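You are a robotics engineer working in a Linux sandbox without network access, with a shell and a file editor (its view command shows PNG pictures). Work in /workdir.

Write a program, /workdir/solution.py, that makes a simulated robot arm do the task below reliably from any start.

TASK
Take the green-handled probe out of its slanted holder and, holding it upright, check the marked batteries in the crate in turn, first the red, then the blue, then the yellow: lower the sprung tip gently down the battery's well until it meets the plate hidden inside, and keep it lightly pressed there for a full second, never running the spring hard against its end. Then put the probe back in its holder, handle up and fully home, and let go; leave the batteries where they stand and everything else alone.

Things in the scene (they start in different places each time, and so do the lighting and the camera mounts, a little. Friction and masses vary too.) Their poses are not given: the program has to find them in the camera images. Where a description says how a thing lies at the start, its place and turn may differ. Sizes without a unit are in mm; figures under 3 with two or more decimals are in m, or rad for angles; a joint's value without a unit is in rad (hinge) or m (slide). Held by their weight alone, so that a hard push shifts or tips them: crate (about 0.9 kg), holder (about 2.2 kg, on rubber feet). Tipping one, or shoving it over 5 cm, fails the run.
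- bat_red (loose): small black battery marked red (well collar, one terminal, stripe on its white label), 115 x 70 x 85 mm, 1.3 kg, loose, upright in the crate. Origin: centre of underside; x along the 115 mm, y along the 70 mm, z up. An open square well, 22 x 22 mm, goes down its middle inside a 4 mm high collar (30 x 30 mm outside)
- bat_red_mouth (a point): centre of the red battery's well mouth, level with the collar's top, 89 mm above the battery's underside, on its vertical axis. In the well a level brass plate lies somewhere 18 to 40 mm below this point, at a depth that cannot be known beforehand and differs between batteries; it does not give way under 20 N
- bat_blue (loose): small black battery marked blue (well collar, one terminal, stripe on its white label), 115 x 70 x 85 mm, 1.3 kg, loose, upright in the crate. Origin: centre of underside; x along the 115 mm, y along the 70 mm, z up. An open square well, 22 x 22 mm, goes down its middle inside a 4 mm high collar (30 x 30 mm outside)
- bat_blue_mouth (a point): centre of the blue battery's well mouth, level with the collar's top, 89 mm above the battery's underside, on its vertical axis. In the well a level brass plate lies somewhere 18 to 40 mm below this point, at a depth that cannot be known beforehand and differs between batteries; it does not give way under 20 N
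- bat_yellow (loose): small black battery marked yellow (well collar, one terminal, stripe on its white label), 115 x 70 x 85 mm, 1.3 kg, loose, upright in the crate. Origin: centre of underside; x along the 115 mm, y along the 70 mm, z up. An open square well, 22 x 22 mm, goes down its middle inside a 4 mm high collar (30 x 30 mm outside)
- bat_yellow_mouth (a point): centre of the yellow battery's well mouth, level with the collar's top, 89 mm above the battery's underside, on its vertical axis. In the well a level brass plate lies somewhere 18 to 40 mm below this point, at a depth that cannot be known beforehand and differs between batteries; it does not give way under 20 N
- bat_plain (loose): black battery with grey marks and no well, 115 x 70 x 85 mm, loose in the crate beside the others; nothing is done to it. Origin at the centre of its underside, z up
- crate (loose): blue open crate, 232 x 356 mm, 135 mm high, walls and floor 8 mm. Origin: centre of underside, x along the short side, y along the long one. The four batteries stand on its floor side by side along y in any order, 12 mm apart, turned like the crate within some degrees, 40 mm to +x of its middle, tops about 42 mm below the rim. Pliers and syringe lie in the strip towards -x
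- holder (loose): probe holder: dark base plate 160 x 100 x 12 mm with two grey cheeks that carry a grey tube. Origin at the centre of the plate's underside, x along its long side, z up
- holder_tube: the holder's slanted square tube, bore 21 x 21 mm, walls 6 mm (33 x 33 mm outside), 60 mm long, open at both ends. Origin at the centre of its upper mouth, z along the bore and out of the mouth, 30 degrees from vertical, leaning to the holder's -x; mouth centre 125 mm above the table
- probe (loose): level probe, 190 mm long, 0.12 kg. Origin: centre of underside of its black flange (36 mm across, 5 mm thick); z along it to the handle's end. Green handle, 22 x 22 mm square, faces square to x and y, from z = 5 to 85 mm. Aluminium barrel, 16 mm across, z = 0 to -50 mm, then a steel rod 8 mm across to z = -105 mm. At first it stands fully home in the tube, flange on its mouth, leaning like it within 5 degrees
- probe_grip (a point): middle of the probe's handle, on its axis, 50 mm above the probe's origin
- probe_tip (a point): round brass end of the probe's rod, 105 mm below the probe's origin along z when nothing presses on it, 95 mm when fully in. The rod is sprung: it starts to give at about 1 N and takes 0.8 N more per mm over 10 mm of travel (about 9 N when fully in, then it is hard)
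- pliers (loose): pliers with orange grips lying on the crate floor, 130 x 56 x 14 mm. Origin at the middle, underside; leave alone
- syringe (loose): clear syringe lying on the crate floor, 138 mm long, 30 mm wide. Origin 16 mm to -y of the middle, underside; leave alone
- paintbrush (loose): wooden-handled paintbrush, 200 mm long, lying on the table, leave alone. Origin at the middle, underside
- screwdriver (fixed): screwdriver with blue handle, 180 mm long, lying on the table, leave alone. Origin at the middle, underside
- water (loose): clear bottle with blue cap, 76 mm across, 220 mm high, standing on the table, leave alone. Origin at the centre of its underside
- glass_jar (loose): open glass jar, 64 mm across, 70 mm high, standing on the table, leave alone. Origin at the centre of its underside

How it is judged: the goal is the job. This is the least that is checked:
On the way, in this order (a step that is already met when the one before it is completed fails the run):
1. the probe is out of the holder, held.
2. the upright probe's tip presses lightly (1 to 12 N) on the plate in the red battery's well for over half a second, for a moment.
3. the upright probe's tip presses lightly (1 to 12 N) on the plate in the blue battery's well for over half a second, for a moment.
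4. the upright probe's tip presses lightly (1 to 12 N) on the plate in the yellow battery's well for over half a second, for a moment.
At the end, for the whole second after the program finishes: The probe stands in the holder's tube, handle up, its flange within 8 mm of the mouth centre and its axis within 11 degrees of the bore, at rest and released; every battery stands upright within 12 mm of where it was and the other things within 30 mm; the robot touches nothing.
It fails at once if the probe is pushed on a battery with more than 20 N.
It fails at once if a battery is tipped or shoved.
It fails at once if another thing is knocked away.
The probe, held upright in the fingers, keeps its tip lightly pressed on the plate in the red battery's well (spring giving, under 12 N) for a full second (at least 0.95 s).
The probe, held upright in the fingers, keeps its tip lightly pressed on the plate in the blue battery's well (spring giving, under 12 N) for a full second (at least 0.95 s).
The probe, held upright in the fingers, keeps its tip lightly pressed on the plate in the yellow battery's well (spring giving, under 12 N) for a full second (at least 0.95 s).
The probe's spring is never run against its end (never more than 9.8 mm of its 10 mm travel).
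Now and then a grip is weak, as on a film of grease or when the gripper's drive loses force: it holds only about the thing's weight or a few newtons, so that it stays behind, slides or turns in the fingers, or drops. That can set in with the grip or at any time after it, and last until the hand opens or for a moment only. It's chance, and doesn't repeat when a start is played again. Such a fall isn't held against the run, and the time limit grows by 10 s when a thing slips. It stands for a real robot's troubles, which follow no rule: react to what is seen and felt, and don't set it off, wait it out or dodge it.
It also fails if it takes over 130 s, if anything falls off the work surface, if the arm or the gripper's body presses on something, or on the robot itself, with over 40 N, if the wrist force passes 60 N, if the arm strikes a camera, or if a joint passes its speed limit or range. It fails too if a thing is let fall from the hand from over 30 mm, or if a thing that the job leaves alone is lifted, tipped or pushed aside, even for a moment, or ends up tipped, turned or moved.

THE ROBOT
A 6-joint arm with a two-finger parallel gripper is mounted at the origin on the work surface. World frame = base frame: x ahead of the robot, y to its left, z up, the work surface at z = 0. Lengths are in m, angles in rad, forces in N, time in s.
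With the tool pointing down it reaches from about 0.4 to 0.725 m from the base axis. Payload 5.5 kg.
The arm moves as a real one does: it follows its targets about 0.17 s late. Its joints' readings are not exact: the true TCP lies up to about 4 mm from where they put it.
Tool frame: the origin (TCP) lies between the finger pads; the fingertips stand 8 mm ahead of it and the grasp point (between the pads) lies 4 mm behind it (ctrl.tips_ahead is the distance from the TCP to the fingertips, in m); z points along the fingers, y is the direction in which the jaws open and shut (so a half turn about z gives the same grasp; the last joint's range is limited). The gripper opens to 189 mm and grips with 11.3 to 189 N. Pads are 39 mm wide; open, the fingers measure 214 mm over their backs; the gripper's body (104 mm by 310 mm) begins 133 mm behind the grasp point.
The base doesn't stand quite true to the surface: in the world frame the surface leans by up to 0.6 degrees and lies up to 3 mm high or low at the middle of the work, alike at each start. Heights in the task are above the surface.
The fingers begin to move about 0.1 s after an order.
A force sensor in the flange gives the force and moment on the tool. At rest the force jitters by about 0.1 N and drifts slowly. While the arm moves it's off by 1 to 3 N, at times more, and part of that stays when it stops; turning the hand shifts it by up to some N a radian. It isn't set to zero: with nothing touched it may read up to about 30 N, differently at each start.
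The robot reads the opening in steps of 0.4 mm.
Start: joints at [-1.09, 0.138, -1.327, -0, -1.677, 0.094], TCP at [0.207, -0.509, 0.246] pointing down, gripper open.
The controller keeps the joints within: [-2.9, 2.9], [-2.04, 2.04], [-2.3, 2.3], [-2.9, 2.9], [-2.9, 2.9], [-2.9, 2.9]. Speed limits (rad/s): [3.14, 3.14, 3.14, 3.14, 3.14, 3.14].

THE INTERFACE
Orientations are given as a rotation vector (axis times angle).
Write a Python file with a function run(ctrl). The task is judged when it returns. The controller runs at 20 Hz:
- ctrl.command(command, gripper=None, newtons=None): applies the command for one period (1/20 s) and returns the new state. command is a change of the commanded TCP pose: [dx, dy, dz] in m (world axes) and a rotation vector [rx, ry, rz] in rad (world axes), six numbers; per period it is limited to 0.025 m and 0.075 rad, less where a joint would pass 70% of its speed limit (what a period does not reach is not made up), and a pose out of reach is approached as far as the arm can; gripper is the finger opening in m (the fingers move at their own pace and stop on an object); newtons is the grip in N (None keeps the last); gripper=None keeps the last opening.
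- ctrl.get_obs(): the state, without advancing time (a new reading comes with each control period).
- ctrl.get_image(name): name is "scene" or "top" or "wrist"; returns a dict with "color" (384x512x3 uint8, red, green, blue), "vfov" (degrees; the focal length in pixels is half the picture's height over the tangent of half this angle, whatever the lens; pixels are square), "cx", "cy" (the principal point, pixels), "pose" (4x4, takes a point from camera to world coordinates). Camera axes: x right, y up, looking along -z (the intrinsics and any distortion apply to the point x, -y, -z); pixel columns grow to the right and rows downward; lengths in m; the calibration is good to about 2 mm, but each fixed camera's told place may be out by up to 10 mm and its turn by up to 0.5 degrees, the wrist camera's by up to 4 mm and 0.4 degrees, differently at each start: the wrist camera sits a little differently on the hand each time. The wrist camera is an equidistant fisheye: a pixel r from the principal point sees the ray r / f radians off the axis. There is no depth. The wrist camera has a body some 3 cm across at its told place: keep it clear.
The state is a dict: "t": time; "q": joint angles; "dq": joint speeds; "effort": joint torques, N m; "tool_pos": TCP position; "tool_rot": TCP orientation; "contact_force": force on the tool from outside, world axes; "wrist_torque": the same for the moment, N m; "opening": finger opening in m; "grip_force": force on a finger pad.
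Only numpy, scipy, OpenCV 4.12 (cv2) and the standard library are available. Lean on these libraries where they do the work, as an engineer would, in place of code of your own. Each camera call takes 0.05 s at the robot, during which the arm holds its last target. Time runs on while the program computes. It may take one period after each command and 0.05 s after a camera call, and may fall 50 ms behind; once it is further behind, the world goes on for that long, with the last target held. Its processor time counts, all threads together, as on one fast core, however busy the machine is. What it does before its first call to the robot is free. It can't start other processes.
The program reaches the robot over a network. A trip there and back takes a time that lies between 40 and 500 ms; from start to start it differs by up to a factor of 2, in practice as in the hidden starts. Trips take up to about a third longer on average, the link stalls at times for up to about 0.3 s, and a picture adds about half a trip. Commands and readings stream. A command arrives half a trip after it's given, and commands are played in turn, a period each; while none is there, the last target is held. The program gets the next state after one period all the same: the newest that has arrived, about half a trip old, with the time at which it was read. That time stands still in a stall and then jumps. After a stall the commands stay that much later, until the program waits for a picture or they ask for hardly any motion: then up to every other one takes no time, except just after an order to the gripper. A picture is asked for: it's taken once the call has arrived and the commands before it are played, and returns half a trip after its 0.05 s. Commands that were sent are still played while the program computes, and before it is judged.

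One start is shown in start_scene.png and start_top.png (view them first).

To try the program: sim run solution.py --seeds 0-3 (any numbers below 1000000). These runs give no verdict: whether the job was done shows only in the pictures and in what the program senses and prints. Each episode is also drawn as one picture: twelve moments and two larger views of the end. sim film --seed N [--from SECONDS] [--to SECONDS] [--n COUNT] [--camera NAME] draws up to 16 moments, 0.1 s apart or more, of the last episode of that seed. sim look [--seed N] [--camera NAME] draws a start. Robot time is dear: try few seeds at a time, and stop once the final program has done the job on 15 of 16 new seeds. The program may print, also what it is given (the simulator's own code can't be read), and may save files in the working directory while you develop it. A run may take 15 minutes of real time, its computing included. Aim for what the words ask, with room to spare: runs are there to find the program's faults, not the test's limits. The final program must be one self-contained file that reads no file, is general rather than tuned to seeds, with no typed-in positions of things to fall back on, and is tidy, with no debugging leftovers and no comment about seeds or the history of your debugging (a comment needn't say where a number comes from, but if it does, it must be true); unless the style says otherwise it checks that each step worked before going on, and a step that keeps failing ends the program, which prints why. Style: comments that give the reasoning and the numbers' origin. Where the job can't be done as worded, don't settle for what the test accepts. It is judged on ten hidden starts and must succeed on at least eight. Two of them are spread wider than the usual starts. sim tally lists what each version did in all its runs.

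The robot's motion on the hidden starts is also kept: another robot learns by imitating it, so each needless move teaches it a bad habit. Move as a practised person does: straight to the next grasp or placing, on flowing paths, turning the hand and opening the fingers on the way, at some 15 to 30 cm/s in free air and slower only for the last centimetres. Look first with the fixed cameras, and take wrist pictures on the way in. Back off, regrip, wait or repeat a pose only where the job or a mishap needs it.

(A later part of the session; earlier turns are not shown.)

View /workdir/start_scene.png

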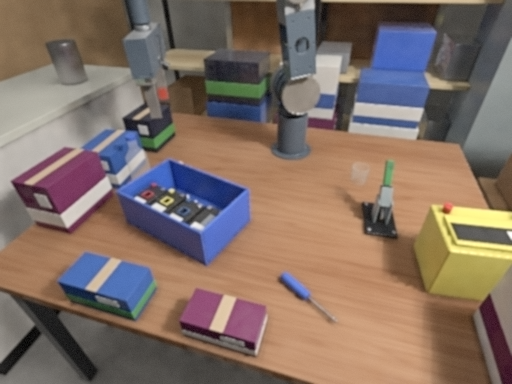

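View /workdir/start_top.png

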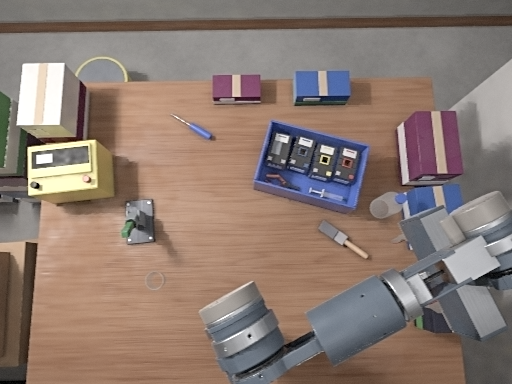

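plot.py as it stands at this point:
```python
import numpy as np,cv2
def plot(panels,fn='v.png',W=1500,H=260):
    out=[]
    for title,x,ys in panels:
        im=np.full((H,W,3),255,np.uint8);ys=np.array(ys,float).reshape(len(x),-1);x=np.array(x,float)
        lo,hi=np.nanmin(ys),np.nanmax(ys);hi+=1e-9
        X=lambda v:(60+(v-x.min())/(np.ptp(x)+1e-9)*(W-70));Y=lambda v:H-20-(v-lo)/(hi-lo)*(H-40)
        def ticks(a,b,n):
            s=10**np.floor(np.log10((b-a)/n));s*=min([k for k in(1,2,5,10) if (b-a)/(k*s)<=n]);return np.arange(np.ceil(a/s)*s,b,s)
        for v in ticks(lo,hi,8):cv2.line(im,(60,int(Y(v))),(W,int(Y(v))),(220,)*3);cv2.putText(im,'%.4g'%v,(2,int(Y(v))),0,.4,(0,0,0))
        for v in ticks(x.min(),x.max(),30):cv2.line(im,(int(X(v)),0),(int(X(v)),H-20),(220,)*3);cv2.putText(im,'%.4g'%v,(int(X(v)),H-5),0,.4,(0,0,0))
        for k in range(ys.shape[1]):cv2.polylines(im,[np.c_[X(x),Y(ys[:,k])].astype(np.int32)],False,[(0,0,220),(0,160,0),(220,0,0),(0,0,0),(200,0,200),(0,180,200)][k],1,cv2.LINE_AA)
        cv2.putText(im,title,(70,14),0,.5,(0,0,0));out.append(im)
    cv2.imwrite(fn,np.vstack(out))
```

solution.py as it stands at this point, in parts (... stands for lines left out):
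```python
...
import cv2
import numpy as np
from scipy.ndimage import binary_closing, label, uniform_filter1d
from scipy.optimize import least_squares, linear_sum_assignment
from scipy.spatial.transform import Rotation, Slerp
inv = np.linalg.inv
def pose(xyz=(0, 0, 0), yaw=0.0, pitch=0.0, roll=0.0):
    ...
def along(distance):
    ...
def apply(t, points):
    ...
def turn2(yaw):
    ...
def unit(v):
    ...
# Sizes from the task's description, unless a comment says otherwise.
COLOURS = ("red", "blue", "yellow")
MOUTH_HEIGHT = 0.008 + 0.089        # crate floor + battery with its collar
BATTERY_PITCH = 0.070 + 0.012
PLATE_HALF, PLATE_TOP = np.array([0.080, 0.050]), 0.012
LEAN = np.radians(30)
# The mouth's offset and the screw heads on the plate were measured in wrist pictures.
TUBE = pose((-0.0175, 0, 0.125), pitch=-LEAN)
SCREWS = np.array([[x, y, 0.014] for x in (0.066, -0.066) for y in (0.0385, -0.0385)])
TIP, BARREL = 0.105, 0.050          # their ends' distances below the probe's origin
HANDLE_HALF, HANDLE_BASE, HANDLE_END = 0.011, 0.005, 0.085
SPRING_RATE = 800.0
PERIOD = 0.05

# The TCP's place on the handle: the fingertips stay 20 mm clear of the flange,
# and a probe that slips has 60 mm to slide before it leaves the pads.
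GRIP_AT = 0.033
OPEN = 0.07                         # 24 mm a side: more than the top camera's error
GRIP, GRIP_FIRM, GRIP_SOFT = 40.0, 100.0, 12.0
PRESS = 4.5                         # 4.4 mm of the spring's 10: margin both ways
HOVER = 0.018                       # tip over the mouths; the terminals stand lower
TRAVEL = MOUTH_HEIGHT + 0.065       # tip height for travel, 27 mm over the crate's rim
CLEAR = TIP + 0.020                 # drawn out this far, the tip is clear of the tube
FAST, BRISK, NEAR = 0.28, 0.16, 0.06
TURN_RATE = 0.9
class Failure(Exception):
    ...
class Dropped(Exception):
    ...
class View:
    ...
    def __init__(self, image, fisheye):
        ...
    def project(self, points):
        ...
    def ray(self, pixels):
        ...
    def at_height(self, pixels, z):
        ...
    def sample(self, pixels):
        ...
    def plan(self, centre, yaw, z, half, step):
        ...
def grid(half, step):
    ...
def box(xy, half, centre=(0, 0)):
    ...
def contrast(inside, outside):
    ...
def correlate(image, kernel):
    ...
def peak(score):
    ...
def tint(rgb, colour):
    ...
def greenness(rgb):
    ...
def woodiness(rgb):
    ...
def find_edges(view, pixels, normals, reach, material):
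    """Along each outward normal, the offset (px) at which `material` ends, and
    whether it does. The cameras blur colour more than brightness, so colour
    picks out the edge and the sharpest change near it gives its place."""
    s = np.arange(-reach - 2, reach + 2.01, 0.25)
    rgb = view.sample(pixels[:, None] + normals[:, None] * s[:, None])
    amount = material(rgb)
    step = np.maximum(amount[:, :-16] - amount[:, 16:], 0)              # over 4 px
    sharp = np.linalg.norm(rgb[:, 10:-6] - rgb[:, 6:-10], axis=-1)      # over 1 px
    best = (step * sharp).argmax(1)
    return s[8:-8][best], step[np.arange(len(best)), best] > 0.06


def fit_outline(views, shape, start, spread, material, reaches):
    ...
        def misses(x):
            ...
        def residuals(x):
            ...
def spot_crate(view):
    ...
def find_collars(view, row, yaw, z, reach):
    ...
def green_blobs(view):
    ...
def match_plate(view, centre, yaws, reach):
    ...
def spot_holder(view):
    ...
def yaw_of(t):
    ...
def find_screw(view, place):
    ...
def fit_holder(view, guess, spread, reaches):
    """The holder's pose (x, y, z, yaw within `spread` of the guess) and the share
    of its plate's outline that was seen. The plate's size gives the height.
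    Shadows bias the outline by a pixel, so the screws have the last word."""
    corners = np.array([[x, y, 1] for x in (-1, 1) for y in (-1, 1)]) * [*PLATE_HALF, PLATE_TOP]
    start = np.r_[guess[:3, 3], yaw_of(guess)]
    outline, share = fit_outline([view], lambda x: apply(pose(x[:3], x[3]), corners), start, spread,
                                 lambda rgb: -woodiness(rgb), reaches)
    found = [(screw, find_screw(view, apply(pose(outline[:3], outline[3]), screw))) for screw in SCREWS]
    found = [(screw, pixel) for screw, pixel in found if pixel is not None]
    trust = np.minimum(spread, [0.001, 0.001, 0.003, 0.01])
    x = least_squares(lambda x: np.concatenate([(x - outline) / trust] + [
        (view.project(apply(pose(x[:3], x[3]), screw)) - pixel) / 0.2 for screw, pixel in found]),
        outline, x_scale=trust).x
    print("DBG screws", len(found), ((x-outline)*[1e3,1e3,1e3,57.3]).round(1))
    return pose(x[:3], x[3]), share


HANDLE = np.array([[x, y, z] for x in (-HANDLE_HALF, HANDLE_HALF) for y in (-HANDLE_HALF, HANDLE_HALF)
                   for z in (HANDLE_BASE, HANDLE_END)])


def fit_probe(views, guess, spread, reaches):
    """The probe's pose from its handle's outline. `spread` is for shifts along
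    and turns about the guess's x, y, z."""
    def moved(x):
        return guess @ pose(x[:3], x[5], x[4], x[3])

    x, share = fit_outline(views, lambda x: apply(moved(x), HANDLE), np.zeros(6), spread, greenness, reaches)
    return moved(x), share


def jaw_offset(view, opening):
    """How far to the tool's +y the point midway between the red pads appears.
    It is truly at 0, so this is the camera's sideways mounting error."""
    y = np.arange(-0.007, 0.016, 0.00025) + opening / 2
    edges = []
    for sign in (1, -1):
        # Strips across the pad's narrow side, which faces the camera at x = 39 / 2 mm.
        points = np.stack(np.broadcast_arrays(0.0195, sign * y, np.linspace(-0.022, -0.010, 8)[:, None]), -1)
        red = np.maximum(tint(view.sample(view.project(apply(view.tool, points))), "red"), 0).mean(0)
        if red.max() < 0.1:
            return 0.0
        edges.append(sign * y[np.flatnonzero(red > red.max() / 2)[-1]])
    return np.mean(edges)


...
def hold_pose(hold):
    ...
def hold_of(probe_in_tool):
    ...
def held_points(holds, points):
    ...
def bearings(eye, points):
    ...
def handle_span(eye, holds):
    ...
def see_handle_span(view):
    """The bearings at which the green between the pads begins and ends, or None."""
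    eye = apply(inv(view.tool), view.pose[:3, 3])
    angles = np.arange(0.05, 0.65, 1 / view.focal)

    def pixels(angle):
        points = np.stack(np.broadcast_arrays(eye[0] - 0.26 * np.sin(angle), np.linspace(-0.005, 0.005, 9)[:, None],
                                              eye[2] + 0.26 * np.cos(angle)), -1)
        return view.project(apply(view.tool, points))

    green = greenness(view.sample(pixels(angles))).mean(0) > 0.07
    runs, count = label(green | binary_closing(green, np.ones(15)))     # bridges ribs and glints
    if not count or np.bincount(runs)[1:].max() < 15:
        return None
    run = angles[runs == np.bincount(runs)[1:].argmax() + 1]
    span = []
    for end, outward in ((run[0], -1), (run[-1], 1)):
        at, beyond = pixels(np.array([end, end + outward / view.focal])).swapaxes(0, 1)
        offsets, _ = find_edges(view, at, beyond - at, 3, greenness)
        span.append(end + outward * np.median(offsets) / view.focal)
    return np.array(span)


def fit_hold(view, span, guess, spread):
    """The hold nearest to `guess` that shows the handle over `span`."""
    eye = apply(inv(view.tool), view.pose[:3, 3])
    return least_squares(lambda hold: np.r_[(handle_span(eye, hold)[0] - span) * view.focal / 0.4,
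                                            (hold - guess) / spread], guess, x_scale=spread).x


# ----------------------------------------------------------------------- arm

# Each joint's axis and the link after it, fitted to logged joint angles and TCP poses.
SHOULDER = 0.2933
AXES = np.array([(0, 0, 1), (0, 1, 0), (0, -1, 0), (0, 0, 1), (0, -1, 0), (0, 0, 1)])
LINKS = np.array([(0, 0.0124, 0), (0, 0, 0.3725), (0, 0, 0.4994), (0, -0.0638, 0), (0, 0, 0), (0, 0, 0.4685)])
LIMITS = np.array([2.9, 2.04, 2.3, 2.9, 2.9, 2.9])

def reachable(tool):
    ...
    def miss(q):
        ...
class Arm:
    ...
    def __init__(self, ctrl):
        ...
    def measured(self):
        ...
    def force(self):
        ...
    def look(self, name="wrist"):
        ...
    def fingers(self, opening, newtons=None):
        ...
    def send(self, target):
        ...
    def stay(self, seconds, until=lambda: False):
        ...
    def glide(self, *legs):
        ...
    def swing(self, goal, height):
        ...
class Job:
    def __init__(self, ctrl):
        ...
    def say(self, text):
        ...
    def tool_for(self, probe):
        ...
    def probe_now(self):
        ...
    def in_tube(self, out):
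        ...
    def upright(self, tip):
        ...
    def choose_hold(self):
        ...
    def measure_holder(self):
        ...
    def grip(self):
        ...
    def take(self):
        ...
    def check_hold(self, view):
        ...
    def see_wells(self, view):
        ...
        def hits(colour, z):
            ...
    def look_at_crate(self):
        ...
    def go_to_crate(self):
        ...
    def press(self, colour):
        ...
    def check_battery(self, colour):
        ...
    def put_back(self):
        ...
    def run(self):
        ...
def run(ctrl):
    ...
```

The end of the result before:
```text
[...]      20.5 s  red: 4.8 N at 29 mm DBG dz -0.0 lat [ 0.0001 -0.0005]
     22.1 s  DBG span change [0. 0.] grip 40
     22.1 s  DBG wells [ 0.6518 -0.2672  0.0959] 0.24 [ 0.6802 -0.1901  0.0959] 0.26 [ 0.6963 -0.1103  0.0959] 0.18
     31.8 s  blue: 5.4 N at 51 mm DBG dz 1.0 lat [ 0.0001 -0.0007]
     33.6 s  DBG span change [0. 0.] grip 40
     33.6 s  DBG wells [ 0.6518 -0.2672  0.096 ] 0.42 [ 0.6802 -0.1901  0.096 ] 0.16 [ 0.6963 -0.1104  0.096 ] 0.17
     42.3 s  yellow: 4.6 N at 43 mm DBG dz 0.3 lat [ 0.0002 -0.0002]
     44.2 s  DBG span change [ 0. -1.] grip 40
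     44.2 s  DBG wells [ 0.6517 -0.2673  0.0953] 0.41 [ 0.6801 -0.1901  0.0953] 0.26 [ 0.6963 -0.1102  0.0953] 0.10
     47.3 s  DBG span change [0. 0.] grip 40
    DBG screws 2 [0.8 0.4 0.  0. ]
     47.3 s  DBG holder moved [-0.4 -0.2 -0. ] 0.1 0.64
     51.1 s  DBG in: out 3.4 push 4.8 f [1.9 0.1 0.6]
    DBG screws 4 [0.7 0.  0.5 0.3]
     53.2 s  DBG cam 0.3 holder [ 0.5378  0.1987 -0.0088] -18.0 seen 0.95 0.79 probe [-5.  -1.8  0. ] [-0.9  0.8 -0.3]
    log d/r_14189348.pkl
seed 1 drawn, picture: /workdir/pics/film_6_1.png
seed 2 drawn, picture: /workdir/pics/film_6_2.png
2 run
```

```bash
cd /workdir; sed -i 's/0.066, -0.066) for y in (0.0385, -0.0385/0.065, -0.065) for y in (0.038, -0.038/; s/\* \[\*PLATE_HALF, PLATE_TOP\]/* [*PLATE_HALF * 0.986, PLATE_TOP]/' solution.py; python3 t10.py | grep -v DBG
cat > an.py <<'E'
from solution import *
import pickle,sys
from plot import plot
np.set_printoptions(precision=4,suppress=True,linewidth=200)
def load(fn):
    L,I=pickle.load(open(fn,'rb'))
    o=I[0]['obs'];T=pose(o['tool_pos']);T[:3,:3]=Rotation.from_rotvec(o['tool_rot']).as_matrix();cam=inv(T)@I[0]['pose']
    def V(im):v=View(im,im['name']=='wrist');v.tool=v.pose@inv(cam);v.obs=im['obs'];return v
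    return L,[V(i) for i in I]
def crop(v,polys,c,k=6,h=50,w=35):
    u,y=np.round(c).astype(int);a=cv2.resize(cv2.getRectSubPix(v.rgb,(2*w+1,2*h+1),(float(u),float(y)))[...,::-1].astype('u1'),None,fx=k,fy=k,interpolation=cv2.INTER_CUBIC)
    for P in polys:cv2.polylines(a,[((v.project(P)-[u-w,y-h]+.5)*k).astype('i4')],True,(0,0,255),1)
    return a
sq=np.array([[1,1,0],[1,-1,0],[-1,-1,0],[-1,1,0]]);ci=np.array([[np.cos(a),np.sin(a),0] for a in np.linspace(0,6.28,24)])
def probe_polys(p):return [apply(p,x) for x in [sq*.011+[0,0,.005],sq*.011+[0,0,.085],ci*.018,ci*.008-[0,0,.05],ci*.004-[0,0,.101]]]
def forces(L,fn='v.png',a=0,b=999):
    L=[l for l in L if a<l['t']<b];g=lambda k:np.array([l[k] for l in L]);t=g('t')
    plot([('F',t,g('contact_force')-L[0]['contact_force']),('pos',t,g('tool_pos')),('speed',t,np.linalg.norm(g('cmd')[:,:3],axis=1)*20),('open',t,np.c_[np.minimum(g('opening'),.08)*1e3,g('grip_force')])],fn,H=240)
E
cat > t11.py <<'E'
from an import *
out=[];o2=[]
for fn,g in[('d/r_14181541.pkl',(.3675,.3012,-3.5)),('d/r_14189348.pkl',(.5377,.1986,-18))]:
    L,W=load(fn);e=jaw_offset(W[2],.07)
    for v in W[2:]:v.pose[:3,3]-=e*v.tool[:3,1]
    h,_=fit_holder(W[2],pose((g[0],g[1],0),np.radians(g[2])),[.01,.01,.01,.1],(5,2));T=h@TUBE
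    p,b=fit_probe([W[2]],T,[0.003, 0.003, 0.0002, 0.02, 0.05, 0.02], (8, 4, 2));d=inv(T)@p;print(h[:3,3],d[:3,3]*1e3,np.degrees(Rotation.from_matrix(d[:3,:3]).as_rotvec()))
    o=[l for l in L if l['grip_force']>10][1];M=pose(o['tool_pos']);M[:3,:3]=Rotation.from_rotvec(o['tool_rot']).as_matrix();g=hold_of(inv(M)@p)
    out.append(crop(W[2],probe_polys(p),W[2].project(T[:3,3])))
    for i in(3,8,4):
        v=W[i];hold=fit_hold(v,see_handle_span(v),g,[.003,.001,.04]);print(g*[1e3,1e3,57.3],hold*[1e3,1e3,57.3]);P=v.tool@hold_pose(hold)
        out.append(crop(v,probe_polys(P)+[apply(T,sq*.0165),apply(T,sq*.0105)],v.project(P[:3,3])))
cv2.imwrite('v2.png',np.vstack([np.hstack(out[:4]),np.hstack(out[4:])]));forces(L)
E
python3 t11.py
```

View /workdir/v.png

View /workdir/v2.png

```text
0.0008750000000000008 [ 0.4302  0.3273 -0.0007] 0.16669093569359447 0.8928571428571429 0.9523809523809523 [-4.3279 -1.4282  0.0088] [-0.0795  1.4586  0.1057] 0.07502937316894531
0.0008750000000000008 [0.4299 0.3274 0.0005] 0.1660830016621132 0.9285714285714286 0.9523809523809523 [-4.2473 -1.202   0.0176] [0.0875 1.3469 0.0447] 0.0437312126159668
0.0008750000000000008 [ 0.4305  0.3266 -0.0002] 0.16544136238201304 0.8214285714285714 0.9880952380952381 [-4.9927 -1.3933  0.0063] [-0.1438  2.0832 -0.0198] 0.045017242431640625
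0.0006250000000000006 [0.4328 0.3266 0.0018] 0.1612936930141857 0.8035714285714286 0.9285714285714286 [-6.6642 -0.7116  0.0249] [0.531  2.9493 0.3689] 0.05088472366333008
0.0008750000000000008 [ 0.4302  0.3273 -0.0003] 0.16771054157332344 0.8392857142857143 0.9761904761904762 [-4.534  -0.3142  0.0127] [ 0.7167  1.6263 -1.2596] 0.04300880432128906
0.0008750000000000008 [ 0.4309  0.3256 -0.0002] 0.16336809953873443 0.7678571428571429 0.8333333333333334 [-5.6368 -0.4435  0.0101] [ 1.1612  2.6247 -0.4243] 0.054764747619628906
0.0008750000000000008 [0.4302 0.3266 0.0002] 0.16590709866911907 0.9107142857142857 0.8809523809523809 [-4.8472  1.3692  0.012 ] [ 1.2717  2.3722 -0.7294] 0.0614774227142334
[0.4298 0.327  0.0002]
[0.4298 0.327  0.0002]
DBG screws 4 [ 0.2 -0.1  2.2 -0.1]
[ 0.3656  0.3015 -0.0002] [-4.7777  0.0377  0.003 ] [ 0.2392  2.4136 -0.0653]
[ 1.704  -7.0029 -2.4615] [ 2.0314 -6.9947 -2.2902]
[ 1.704  -7.0029 -2.4615] [ 2.2119 -6.9715 -2.7012]
[ 1.704  -7.0029 -2.4615] [ 1.65   -6.9728 -3.3669]
DBG screws 4 [ 1.   0.  -0.4 -0.2]
[ 0.5361  0.1993 -0.0012] [-5.0716  0.0352  0.0124] [-0.4024  1.5111 -0.295 ]
[ 1.9999 -6.8919 -1.5609] [ 1.9375 -6.8741 -2.1068]
[ 1.9999 -6.8919 -1.5609] [ 1.9375 -6.8741 -2.1068]
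[ 1.9999 -6.8919 -1.5609] [ 2.0777 -6.8741 -1.9385]
```

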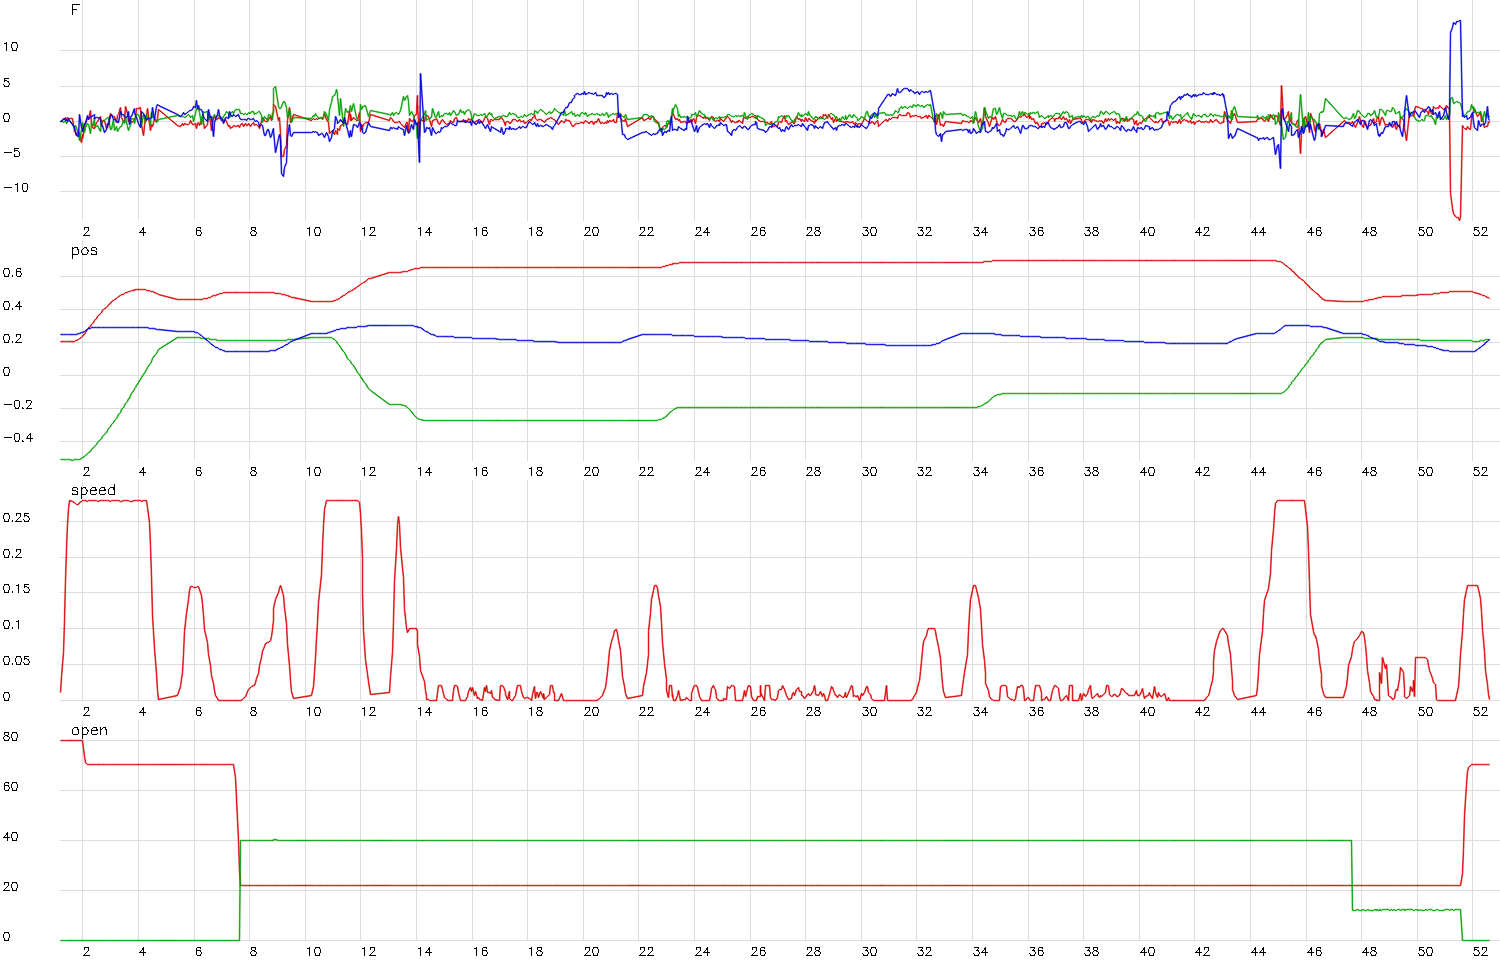

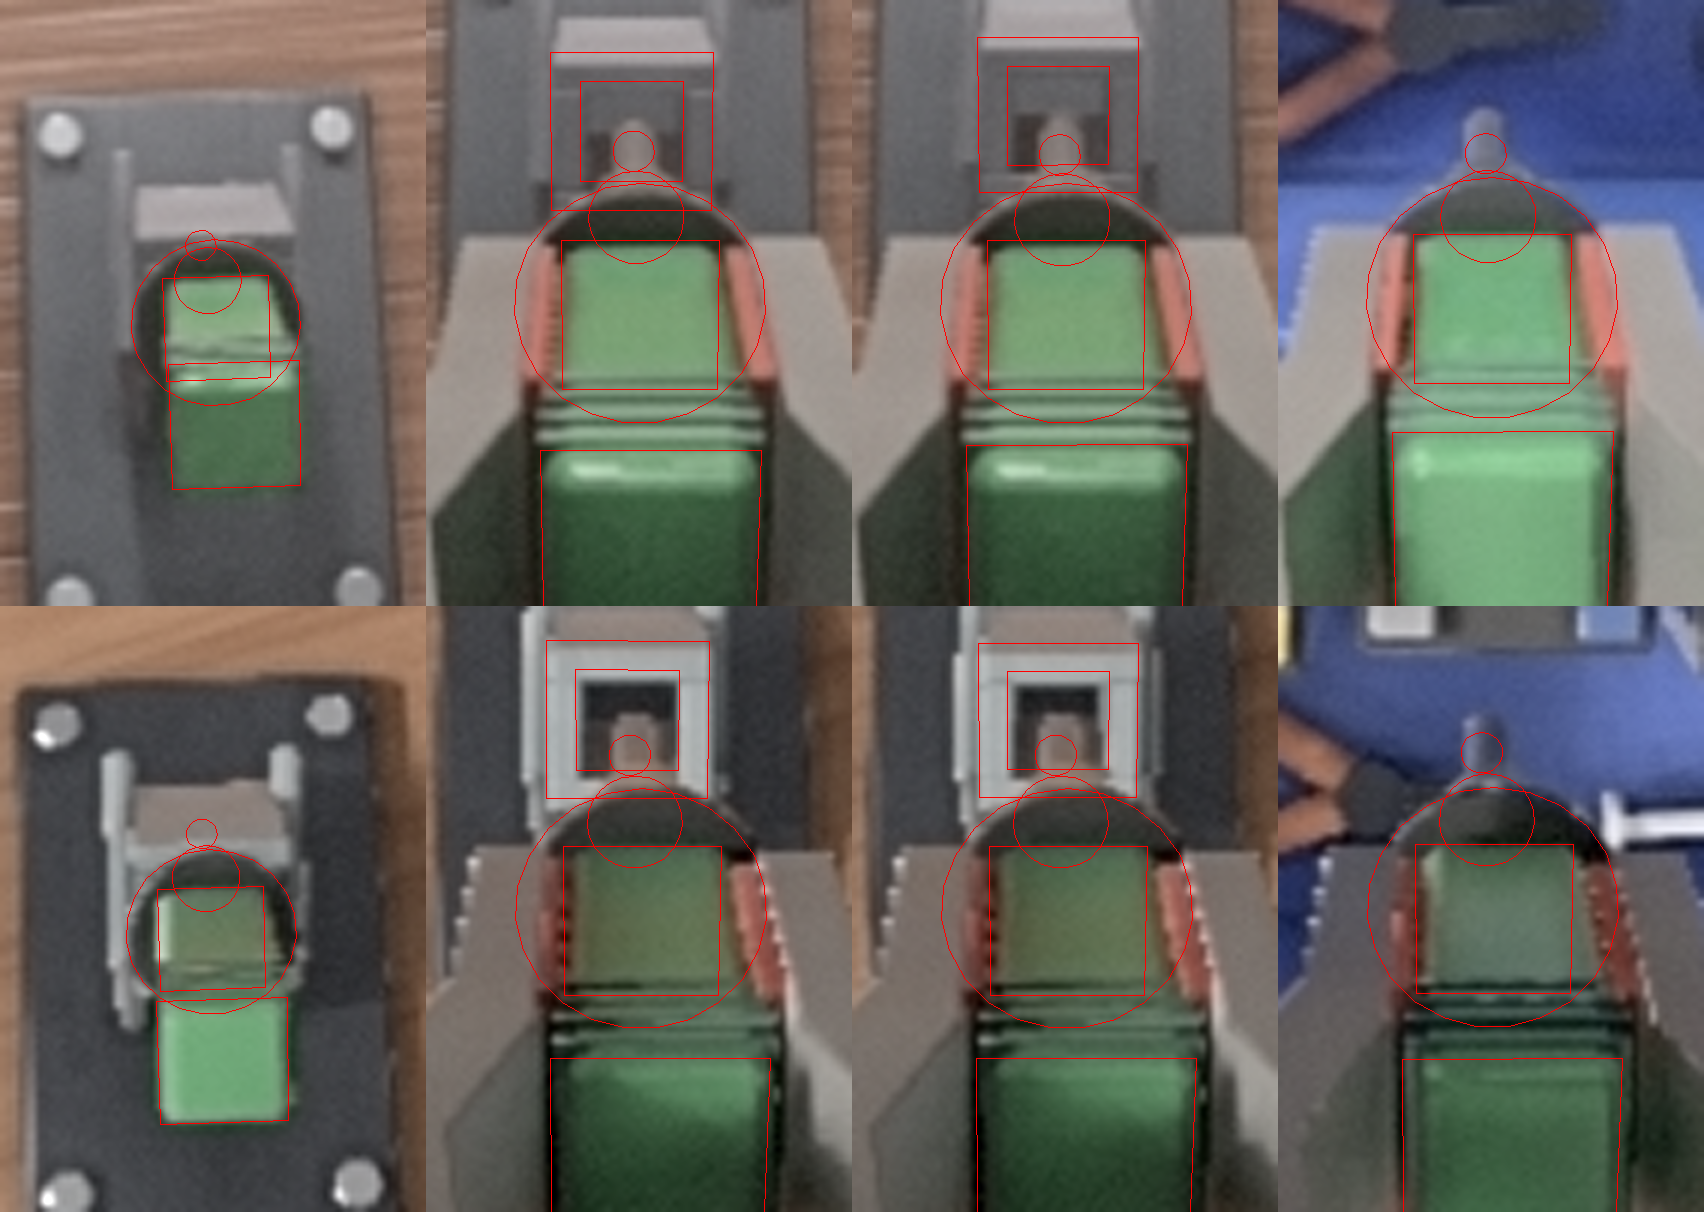

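```bash
cd /workdir; python3 - <<'E'
s=open('solution.py').read()
def rep(a,b):
    global s
    assert s.count(a)==1,a
    s=s.replace(a,b)
def between(a,b,new):
    global s
    i=s.index(a);j=s.index(b,i) if b else len(s);s=s[:i]+new+s[j:]
rep("pose((-0.0175, 0, 0.125)","pose((-0.020, 0, 0.125)")
rep('''    best = (step * sharp).argmax(1)
    return s[8:-8][best], step[np.arange(len(best)), best] > 0.06
''','''    s, response = s[8:-8], step * sharp
    best = response.argmax(1)
    top = np.maximum(response - 0.4 * response.max(1)[:, None], 1e-9) * (np.abs(s - s[best, None]) < 1.6)
    return top @ s / top.sum(1), step[np.arange(len(best)), best] > 0.06
''')
between("HANDLE = np.array","def fit_probe",'''# The handle's corners. Its ends are rounded off, modelled as a chamfer whose
# size makes the fitted tip fall on the tip seen in the pictures.
CHAMFER = 0.003
HANDLE = np.array([[x * half, y * half, z] for x in (-1, 1) for y in (-1, 1) for half, z in (
    (HANDLE_HALF - CHAMFER, HANDLE_BASE), (HANDLE_HALF, HANDLE_BASE + CHAMFER),
    (HANDLE_HALF, HANDLE_END - CHAMFER), (HANDLE_HALF - CHAMFER, HANDLE_END))])


''')
rep('''def jaw_offset(''','''def shaft_evidence(view, origins, axes):
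    """For many placings of the probe (origin and z axis), how well the outline
    of its flange, barrel and rod lies on edges in the picture. These parts
    mirror their surroundings, so any change of colour counts."""
    to_eye = view.pose[:3, 3] - origins
    above = (to_eye * axes).sum(1)
    aside = np.linalg.norm(to_eye - above[:, None] * axes, axis=1)
    facing = (to_eye - above[:, None] * axes) / aside[:, None]
    frames = np.stack([facing, np.cross(axes, facing), axes], 1)

    # (radius, z, angle round the axis from the camera's side, on a side line?)
    marks = [(FLANGE_RADIUS, 0, angle, False) for angle in np.linspace(-0.55, 0.55, 7)]
    marks += [(BARREL_RADIUS, -BARREL, sign * angle, False) for angle in (0.6, 0.85, 1.1) for sign in (1, -1)]
    marks += [(ROD_RADIUS, ROD_RADIUS - TIP, angle, False) for angle in np.linspace(-1.1, 1.1, 5)]
    marks += [(BARREL_RADIUS if z > -BARREL else ROD_RADIUS, z, sign * np.pi / 2, True)
              for z in -np.arange(0.0025, 0.1, 0.005) for sign in (1, -1)]
    radius, z, angle, on_side = np.array(marks, float).T
    slant = np.arctan2(aside[:, None], above[:, None] - z)      # between the line of sight and the axis
    normals = np.stack(np.broadcast_arrays(np.cos(angle) * np.cos(slant), np.sin(angle),
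                                           -np.cos(angle) * np.sin(slant)), -1)
    rim = np.c_[np.cos(angle), np.sin(angle), 0 * angle]
    ball = (z < 0.005 - TIP)[:, None]
    points = np.where(ball, normals, rim) * radius[:, None] + np.outer(z, [0, 0, 1])
    pixel = np.hypot(aside[:, None], above[:, None] - z) / view.focal
    length = np.where(on_side, 0.005 * np.sin(slant), 0.0025) / pixel
    for disc_radius, disc_z in ((FLANGE_RADIUS, 0), (BARREL_RADIUS, -BARREL)):
        share = (disc_z - points[..., 2]) / (above[:, None] - points[..., 2])
        through = np.hypot(points[..., 0] + share * (aside[:, None] - points[..., 0]), points[..., 1] * (1 - share))
        length[(share > 1e-6) & (share < 1) & (through < disc_radius + 0.001)] = 0
    inner, outer = (view.sample(view.project(origins[:, None] + (points + k * pixel[..., None] * normals) @ frames))
                    for k in (-1.0, 1.0))
    change = np.linalg.norm(inner - outer, axis=-1) / (np.maximum(inner, outer).max(-1) + 20)
    return (length * (np.tanh(change / 0.35) - 0.3)).sum(1)     # 0.3: about what wood grain gives


def find_handle(view, near):
    """The pixels of the green patch whose line of sight passes nearest to `near`, within 0.3 m."""
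    def distance(pixels):
        return np.linalg.norm(np.cross(view.ray(pixels.mean(0)), near - view.pose[:3, 3]))

    return min((pixels for pixels in green_blobs(view) if distance(pixels) < 0.3), key=distance, default=None)


def fit_loose_probe(views, patches):
    """The pose of a probe that may lie any way, from its green patch in several
    pictures, and the share of the handle's outline that bears it out."""
    rays = [view.ray(patch.mean(0)) for view, patch in zip(views, patches)]
    across = [np.eye(3) - np.outer(ray, ray) for ray in rays]
    middle = np.linalg.solve(sum(across), sum(a @ view.pose[:3, 3] for a, view in zip(across, views)))
    half = (HANDLE_BASE + HANDLE_END) / 2
    # A first guess: the attitude whose outline is as wide as the patches in 12 directions.
    tries = np.array([(yaw, tilt, spin) for yaw in range(0, 360, 10) for tilt in range(0, 91, 10)
                      for spin in (0, 30, 60)])
    turns = Rotation.from_euler("ZYZ", tries, degrees=True).as_matrix()
    corners = middle + (HANDLE - [0, 0, half]) @ turns.transpose(0, 2, 1)
    ways = np.array([turn2(angle)[0] for angle in np.arange(12) * np.pi / 12]).T
    misfit = sum(((np.ptp(view.project(corners) @ ways, axis=1) - np.ptp(patch @ ways, axis=0)) ** 2).mean(1)
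                 for view, patch in zip(views, patches))
    misfit += 2 * ((tries[:, 1] > 70) & (tries[:, 2] > 0))      # lying down, it rests on a flat side
    guess = pose(middle)
    guess[:3, :3] = turns[misfit.argmin()]
    probe, share = fit_probe(views, guess @ along(-half), [0.01, 0.01, 0.01, 0.2, 0.2, 0.1], (8, 4, 2))
    # The handle looks the same from both ends: the shaft tells which is which.
    ends = np.array([probe, probe @ along(2 * half) @ pose(roll=np.pi)])
    evidence = sum(shaft_evidence(view, ends[:, :3, 3], ends[:, :3, 2]) for view in views)
    evidence[ends[:, 2, 2] < -0.6] = -np.inf                    # it cannot stand on its handle
    return ends[evidence.argmax()], share


def jaw_offset(''')
rep("HANDLE_HALF, HANDLE_BASE, HANDLE_END = ","FLANGE_RADIUS, BARREL_RADIUS, ROD_RADIUS = 0.018, 0.008, 0.004\nHANDLE_HALF, HANDLE_BASE, HANDLE_END = ")
rep("angles = np.arange(0.05, 0.65, 1 / view.focal)","angles = np.arange(0.0, 0.68, 1 / view.focal)       # beyond that is the gripper's body")
rep('''# ----------------------------------------------------------------------- arm
''','''def search_hold(view, span, guess, spread):
    """As fit_hold, for a probe that may have moved far. The span fixes only two
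    of the three freedoms; the shaft's outline settles the third."""
    eye = apply(inv(view.tool), view.pose[:3, 3])
    z, pitch = np.meshgrid(guess[1] + np.arange(-0.06, 0.06, 0.001), guess[2] + np.radians(np.arange(-40, 40, 0.5)))
    holds = np.c_[np.full(z.size, guess[0]), z.ravel(), pitch.ravel()]
    for tolerance in (np.inf, 8, 3, 1):
        miss = handle_span(eye, holds) - span
        holds[:, 0] += miss.mean(1) * (holds[:, 1] - eye[2]) / np.cos(span.mean()) ** 2
        miss = (miss[:, 1] - miss[:, 0]) * view.focal
        holds, miss = holds[np.abs(miss) < tolerance], miss[np.abs(miss) < tolerance]
    if not len(holds):
        return fit_hold(view, span, guess, spread)
    origins, ends = apply(view.tool, held_points(holds, np.array([[0, 0, 0], [0, 0, 1.0]]))).swapaxes(0, 1)
    doubt = np.log1p(((holds - guess) / spread) ** 2).sum(1) + miss ** 2
    return holds[(shaft_evidence(view, origins, ends - origins) - 2 * doubt).argmax()]


# ----------------------------------------------------------------------- arm
''')
rep('    print("DBG screws", len(found), ((x-outline)*[1e3,1e3,1e3,57.3]).round(1))\n','')
open('solution.py','w').write(s)
E
cat > t12.py <<'E'
from an import *
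import solution as S,time
out=[]
for c in(.002,.003,.004):
  S.HANDLE=np.array([[x * half, y * half, z] for x in (-1, 1) for y in (-1, 1) for half, z in ((.011-c,.005),(.011,.005+c),(.011,.085-c),(.011-c,.085))]);print('chamfer',c)
  for fn,g,idx,pre in[('d/r_14181541.pkl',(.3675,.3012,-3.5),range(3,9),2),('d/r_14189348.pkl',(.5377,.1986,-18),range(3,9),2),('d/ex2.pkl',(.43,.327,9.3),[4,6,8,10,11,13],1)]:
    L,W=load(fn);e=jaw_offset(W[pre],W[pre].obs['opening'])
    for v in W[1:]:v.pose[:3,3]-=e*v.tool[:3,1]
    h,_=fit_holder(W[pre],pose((g[0],g[1],0),np.radians(g[2])),[.01,.01,.01,.1],(5,2));T=h@TUBE
    p,b=fit_probe([W[pre]],T,[0.003, 0.003, 0.0002, 0.02, 0.05, 0.02], (8, 4, 2));d=inv(T)@p;print(h[:3,3],d[:3,3]*1e3,np.degrees(Rotation.from_matrix(d[:3,:3]).as_rotvec()),b)
    o=[l for l in L if l['grip_force']>10][1];M=pose(o['tool_pos']);M[:3,:3]=Rotation.from_rotvec(o['tool_rot']).as_matrix();g=hold_of(inv(M)@p);k=[1e3,1e3,57.3]
    for i in idx:
        v=W[i];sp=see_handle_span(v);hold=fit_hold(v,sp,g,[.003,.001,.04]);t=time.time();h2=search_hold(v,sp,g+[.002,.015,-.1],[.006,.03,.25]);print('  ',(sp*v.focal).round(1),(g*k).round(1),(hold*k).round(1),(h2*k).round(1),round(time.time()-t,2));P=v.tool@hold_pose(hold)
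        if c==.003 and i in(idx[0],idx[1],idx[-1]):out.append(crop(v,probe_polys(P)+[apply(T,sq*.0165),apply(T,sq*.0105)],v.project(P[:3,3])-[0,12],h=35))
cv2.imwrite('v2.png',np.vstack([np.hstack(out[i:i+3]) for i in(0,3,6)]))
E
python3 t12.py
```

View /workdir/v2.png

```text
chamfer 0.002
[ 0.3655  0.3015 -0.0001] [-1.9337  0.1098 -0.0001] [0.3578 1.6735 0.0436] 1.0
   [ 97.3 166.9] [ 2.  -8.3 -1.7] [ 3.7 -8.3  0.1] [  8.  -19.3  -2.5] 0.07
   [100.2 166.3] [ 2.  -8.3 -1.7] [ 2.2 -8.3 -2.3] [-4.   6.7  0. ] 0.05
   [100.2 165.9] [ 2.  -8.3 -1.7] [ 2.3 -8.3 -2.5] [-2.9  4.7  0. ] 0.05
   [100.2 165.9] [ 2.  -8.3 -1.7] [ 2.3 -8.3 -2.5] [-2.5  3.7  0. ] 0.06
   [100.2 165.9] [ 2.  -8.3 -1.7] [ 2.3 -8.3 -2.5] [-1.7  1.7 -0.5] 0.05
   [ 97.5 166.5] [ 2.  -8.3 -1.7] [ 3.6 -8.3 -0.3] [  5.6 -13.3  -1.5] 0.05
[ 0.5361  0.1993 -0.0013] [-1.9825 -0.0329  0.0092] [-0.4197  0.643  -0.3676] 0.8571428571428571
   [ 99.2 166.9] [ 2.4 -8.  -0.7] [ 2.5 -8.  -1.1] [-1.2  1.   0.6] 0.06
   [ 99.1 167. ] [ 2.4 -8.  -0.7] [ 2.6 -8.  -1. ] [-1.6  2.   0.6] 0.04
   [ 99.1 166.8] [ 2.4 -8.  -0.7] [ 2.6 -8.  -1.1] [ 0.6 -3.   0.1] 0.05
   [ 99.1 166.9] [ 2.4 -8.  -0.7] [ 2.6 -8.  -1.1] [-0.2 -1.   0.6] 0.05
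   [ 99.1 166.6] [ 2.4 -8.  -0.7] [ 2.6 -8.  -1.3] [-1.   1.   0.6] 0.05
   [ 99.2 167. ] [ 2.4 -8.  -0.7] [ 2.5 -8.  -1.1] [-1.2  1.   0.6] 0.05
[ 0.43    0.3283 -0.0003] [-1.4405 -1.0938  0.0099] [-0.0706  0.7007 -0.0394] 0.9642857142857143
   [102.1 171.2] [-2.3 -4.1 -0.7] [-1.8 -4.1  0.2] [-4.8  2.9  1.5] 0.05
   [101.7 172.2] [-2.3 -4.1 -0.7] [-1.8 -4.1  1.1] [-2.7 -2.1  1.5] 0.05
   [102.  172.2] [-2.3 -4.1 -0.7] [-2.  -4.1  0.9] [-2.8 -2.1  1.5] 0.05
   [102.1 171.2] [-2.3 -4.1 -0.7] [-1.8 -4.1  0.2] [-3.9  0.9  1.5] 0.05
   [102.1 171.2] [-2.3 -4.1 -0.7] [-1.9 -4.1  0.2] [-4.4  1.9  1.5] 0.05
   [102.1 171.3] [-2.3 -4.1 -0.7] [-1.9 -4.1  0.3] [-4.4  1.9  1.5] 0.04
chamfer 0.003
[ 0.3655  0.3015 -0.0001] [-1.6813  0.14    0.0001] [0.4216 1.2629 0.0241] 1.0
   [ 97.3 166.9] [ 2.  -8.3 -1.3] [ 3.7 -8.4  0.9] [  8.7 -21.3  -2.5] 0.05
   [100.2 166.3] [ 2.  -8.3 -1.3] [ 2.2 -8.3 -1.6] [ 0.6 -4.3 -1. ] 0.05
   [100.2 165.9] [ 2.  -8.3 -1.3] [ 2.3 -8.3 -1.8] [-0.5 -1.3 -0.5] 0.05
   [100.2 165.9] [ 2.  -8.3 -1.3] [ 2.3 -8.3 -1.9] [-0.1 -2.3 -0.5] 0.05
   [100.2 165.9] [ 2.  -8.3 -1.3] [ 2.3 -8.3 -1.9] [-0.5 -1.3 -0.5] 0.05
   [ 97.5 166.5] [ 2.  -8.3 -1.3] [ 3.7 -8.3  0.4] [  8.8 -21.3  -2.5] 0.05
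[ 0.5361  0.1993 -0.0013] [-1.6403 -0.0209  0.011 ] [-0.3859  0.1045 -0.2804] 0.8571428571428571
   [ 99.2 166.9] [ 2.4 -8.  -0.2] [ 2.5 -8.  -0.4] [ 0.  -2.   0.6] 0.06
   [ 99.1 167. ] [ 2.4 -8.  -0.2] [ 2.6 -8.  -0.3] [ 2.6 -8.  -0.4] 0.04
   [ 99.1 166.8] [ 2.4 -8.  -0.2] [ 2.6 -8.  -0.4] [ 1.4 -5.   0.1] 0.05
   [ 99.1 166.9] [ 2.4 -8.  -0.2] [ 2.6 -8.  -0.3] [ 0.6 -3.   0.6] 0.05
   [ 99.1 166.6] [ 2.4 -8.  -0.2] [ 2.6 -8.  -0.6] [ 2.2 -7.  -0.4] 0.05
   [ 99.2 167. ] [ 2.4 -8.  -0.2] [ 2.5 -8.  -0.4] [ 0.8 -4.   0.1] 0.05
[ 0.43    0.3283 -0.0003] [-1.1845 -1.1012  0.0104] [-0.0717  0.2578 -0.0373] 1.0
   [102.1 171.2] [-2.3 -4.1 -0.3] [-1.8 -4.1  1. ] [-3.5 -0.1  2. ] 0.05
   [101.7 172.2] [-2.3 -4.1 -0.3] [-1.8 -4.2  2. ] [-1.5 -5.1  1.5] 0.05
   [102.  172.2] [-2.3 -4.1 -0.3] [-2.  -4.2  1.8] [-2.5 -3.1  1.5] 0.05
   [102.1 171.2] [-2.3 -4.1 -0.3] [-1.8 -4.1  1.1] [-3.1 -1.1  1.5] 0.05
   [102.1 171.2] [-2.3 -4.1 -0.3] [-1.8 -4.1  1. ] [-3.1 -1.1  1.5] 0.05
   [102.1 171.3] [-2.3 -4.1 -0.3] [-1.8 -4.1  1.1] [-3.6 -0.1  1.5] 0.04
chamfer 0.004
[ 0.3655  0.3015 -0.0001] [-1.3734  0.18    0.0003] [ 0.5048  0.8057 -0.0014] 1.0
   [ 97.3 166.9] [ 2.  -8.3 -0.9] [ 3.7 -8.4  1.7] [ 11.6 -28.3  -3.1] 0.05
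   [100.2 166.3] [ 2.  -8.3 -0.9] [ 2.2 -8.3 -0.9] [ 1.8 -7.3 -1.1] 0.05
   [100.2 165.9] [ 2.  -8.3 -0.9] [ 2.3 -8.3 -1.1] [ 0.7 -4.3 -0.6] 0.05
   [100.2 165.9] [ 2.  -8.3 -0.9] [ 2.3 -8.3 -1.1] [ 0.7 -4.3 -0.6] 0.05
   [100.2 165.9] [ 2.  -8.3 -0.9] [ 2.3 -8.3 -1.1] [ 1.6 -6.3 -0.6] 0.05
   [ 97.5 166.5] [ 2.  -8.3 -0.9] [ 3.7 -8.4  1.2] [  7.9 -19.3  -1.6] 0.05
[ 0.5361  0.1993 -0.0013] [-1.2702  0.0042  0.011 ] [-0.3755 -0.4692 -0.3454] 0.8571428571428571
   [ 99.2 166.9] [ 2.5 -8.   0.4] [ 2.5 -8.   0.4] [ 0.8 -4.   0.7] 0.05
   [ 99.1 167. ] [ 2.5 -8.   0.4] [ 2.6 -8.   0.5] [ 2.9 -9.  -0.3] 0.04
   [ 99.1 166.8] [ 2.5 -8.   0.4] [ 2.6 -8.   0.4] [ 2.9 -9.  -0.3] 0.05
   [ 99.1 166.9] [ 2.5 -8.   0.4] [ 2.6 -8.   0.4] [ 0.9 -4.   0.7] 0.05
   [ 99.1 166.6] [ 2.5 -8.   0.4] [ 2.6 -8.   0.2] [ 2.5 -8.  -0.3] 0.05
   [ 99.2 167. ] [ 2.5 -8.   0.4] [ 2.5 -8.   0.4] [ 1.6 -6.   0.2] 0.05
[ 0.43    0.3283 -0.0003] [-0.8172 -1.0898  0.0106] [-0.0603 -0.2839 -0.0518] 0.9880952380952381
   [102.1 171.2] [-2.2 -4.1  0.2] [-1.8 -4.1  1.9] [-3.2 -1.1  2. ] 0.05
   [101.7 172.2] [-2.2 -4.1  0.2] [-1.8 -4.2  2.9] [-0.7 -7.1  1.5] 0.05
   [102.  172.2] [-2.2 -4.1  0.2] [-1.9 -4.2  2.7] [-5.   2.9  4. ] 0.05
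   [102.1 171.2] [-2.2 -4.1  0.2] [-1.8 -4.1  1.9] [-2.4 -3.1  1.5] 0.05
   [102.1 171.2] [-2.2 -4.1  0.2] [-1.8 -4.1  1.9] [-1.5 -5.1  1. ] 0.05
   [102.1 171.3] [-2.2 -4.1  0.2] [-1.8 -4.1  2. ] [-1.1 -6.1  1. ] 0.04
```

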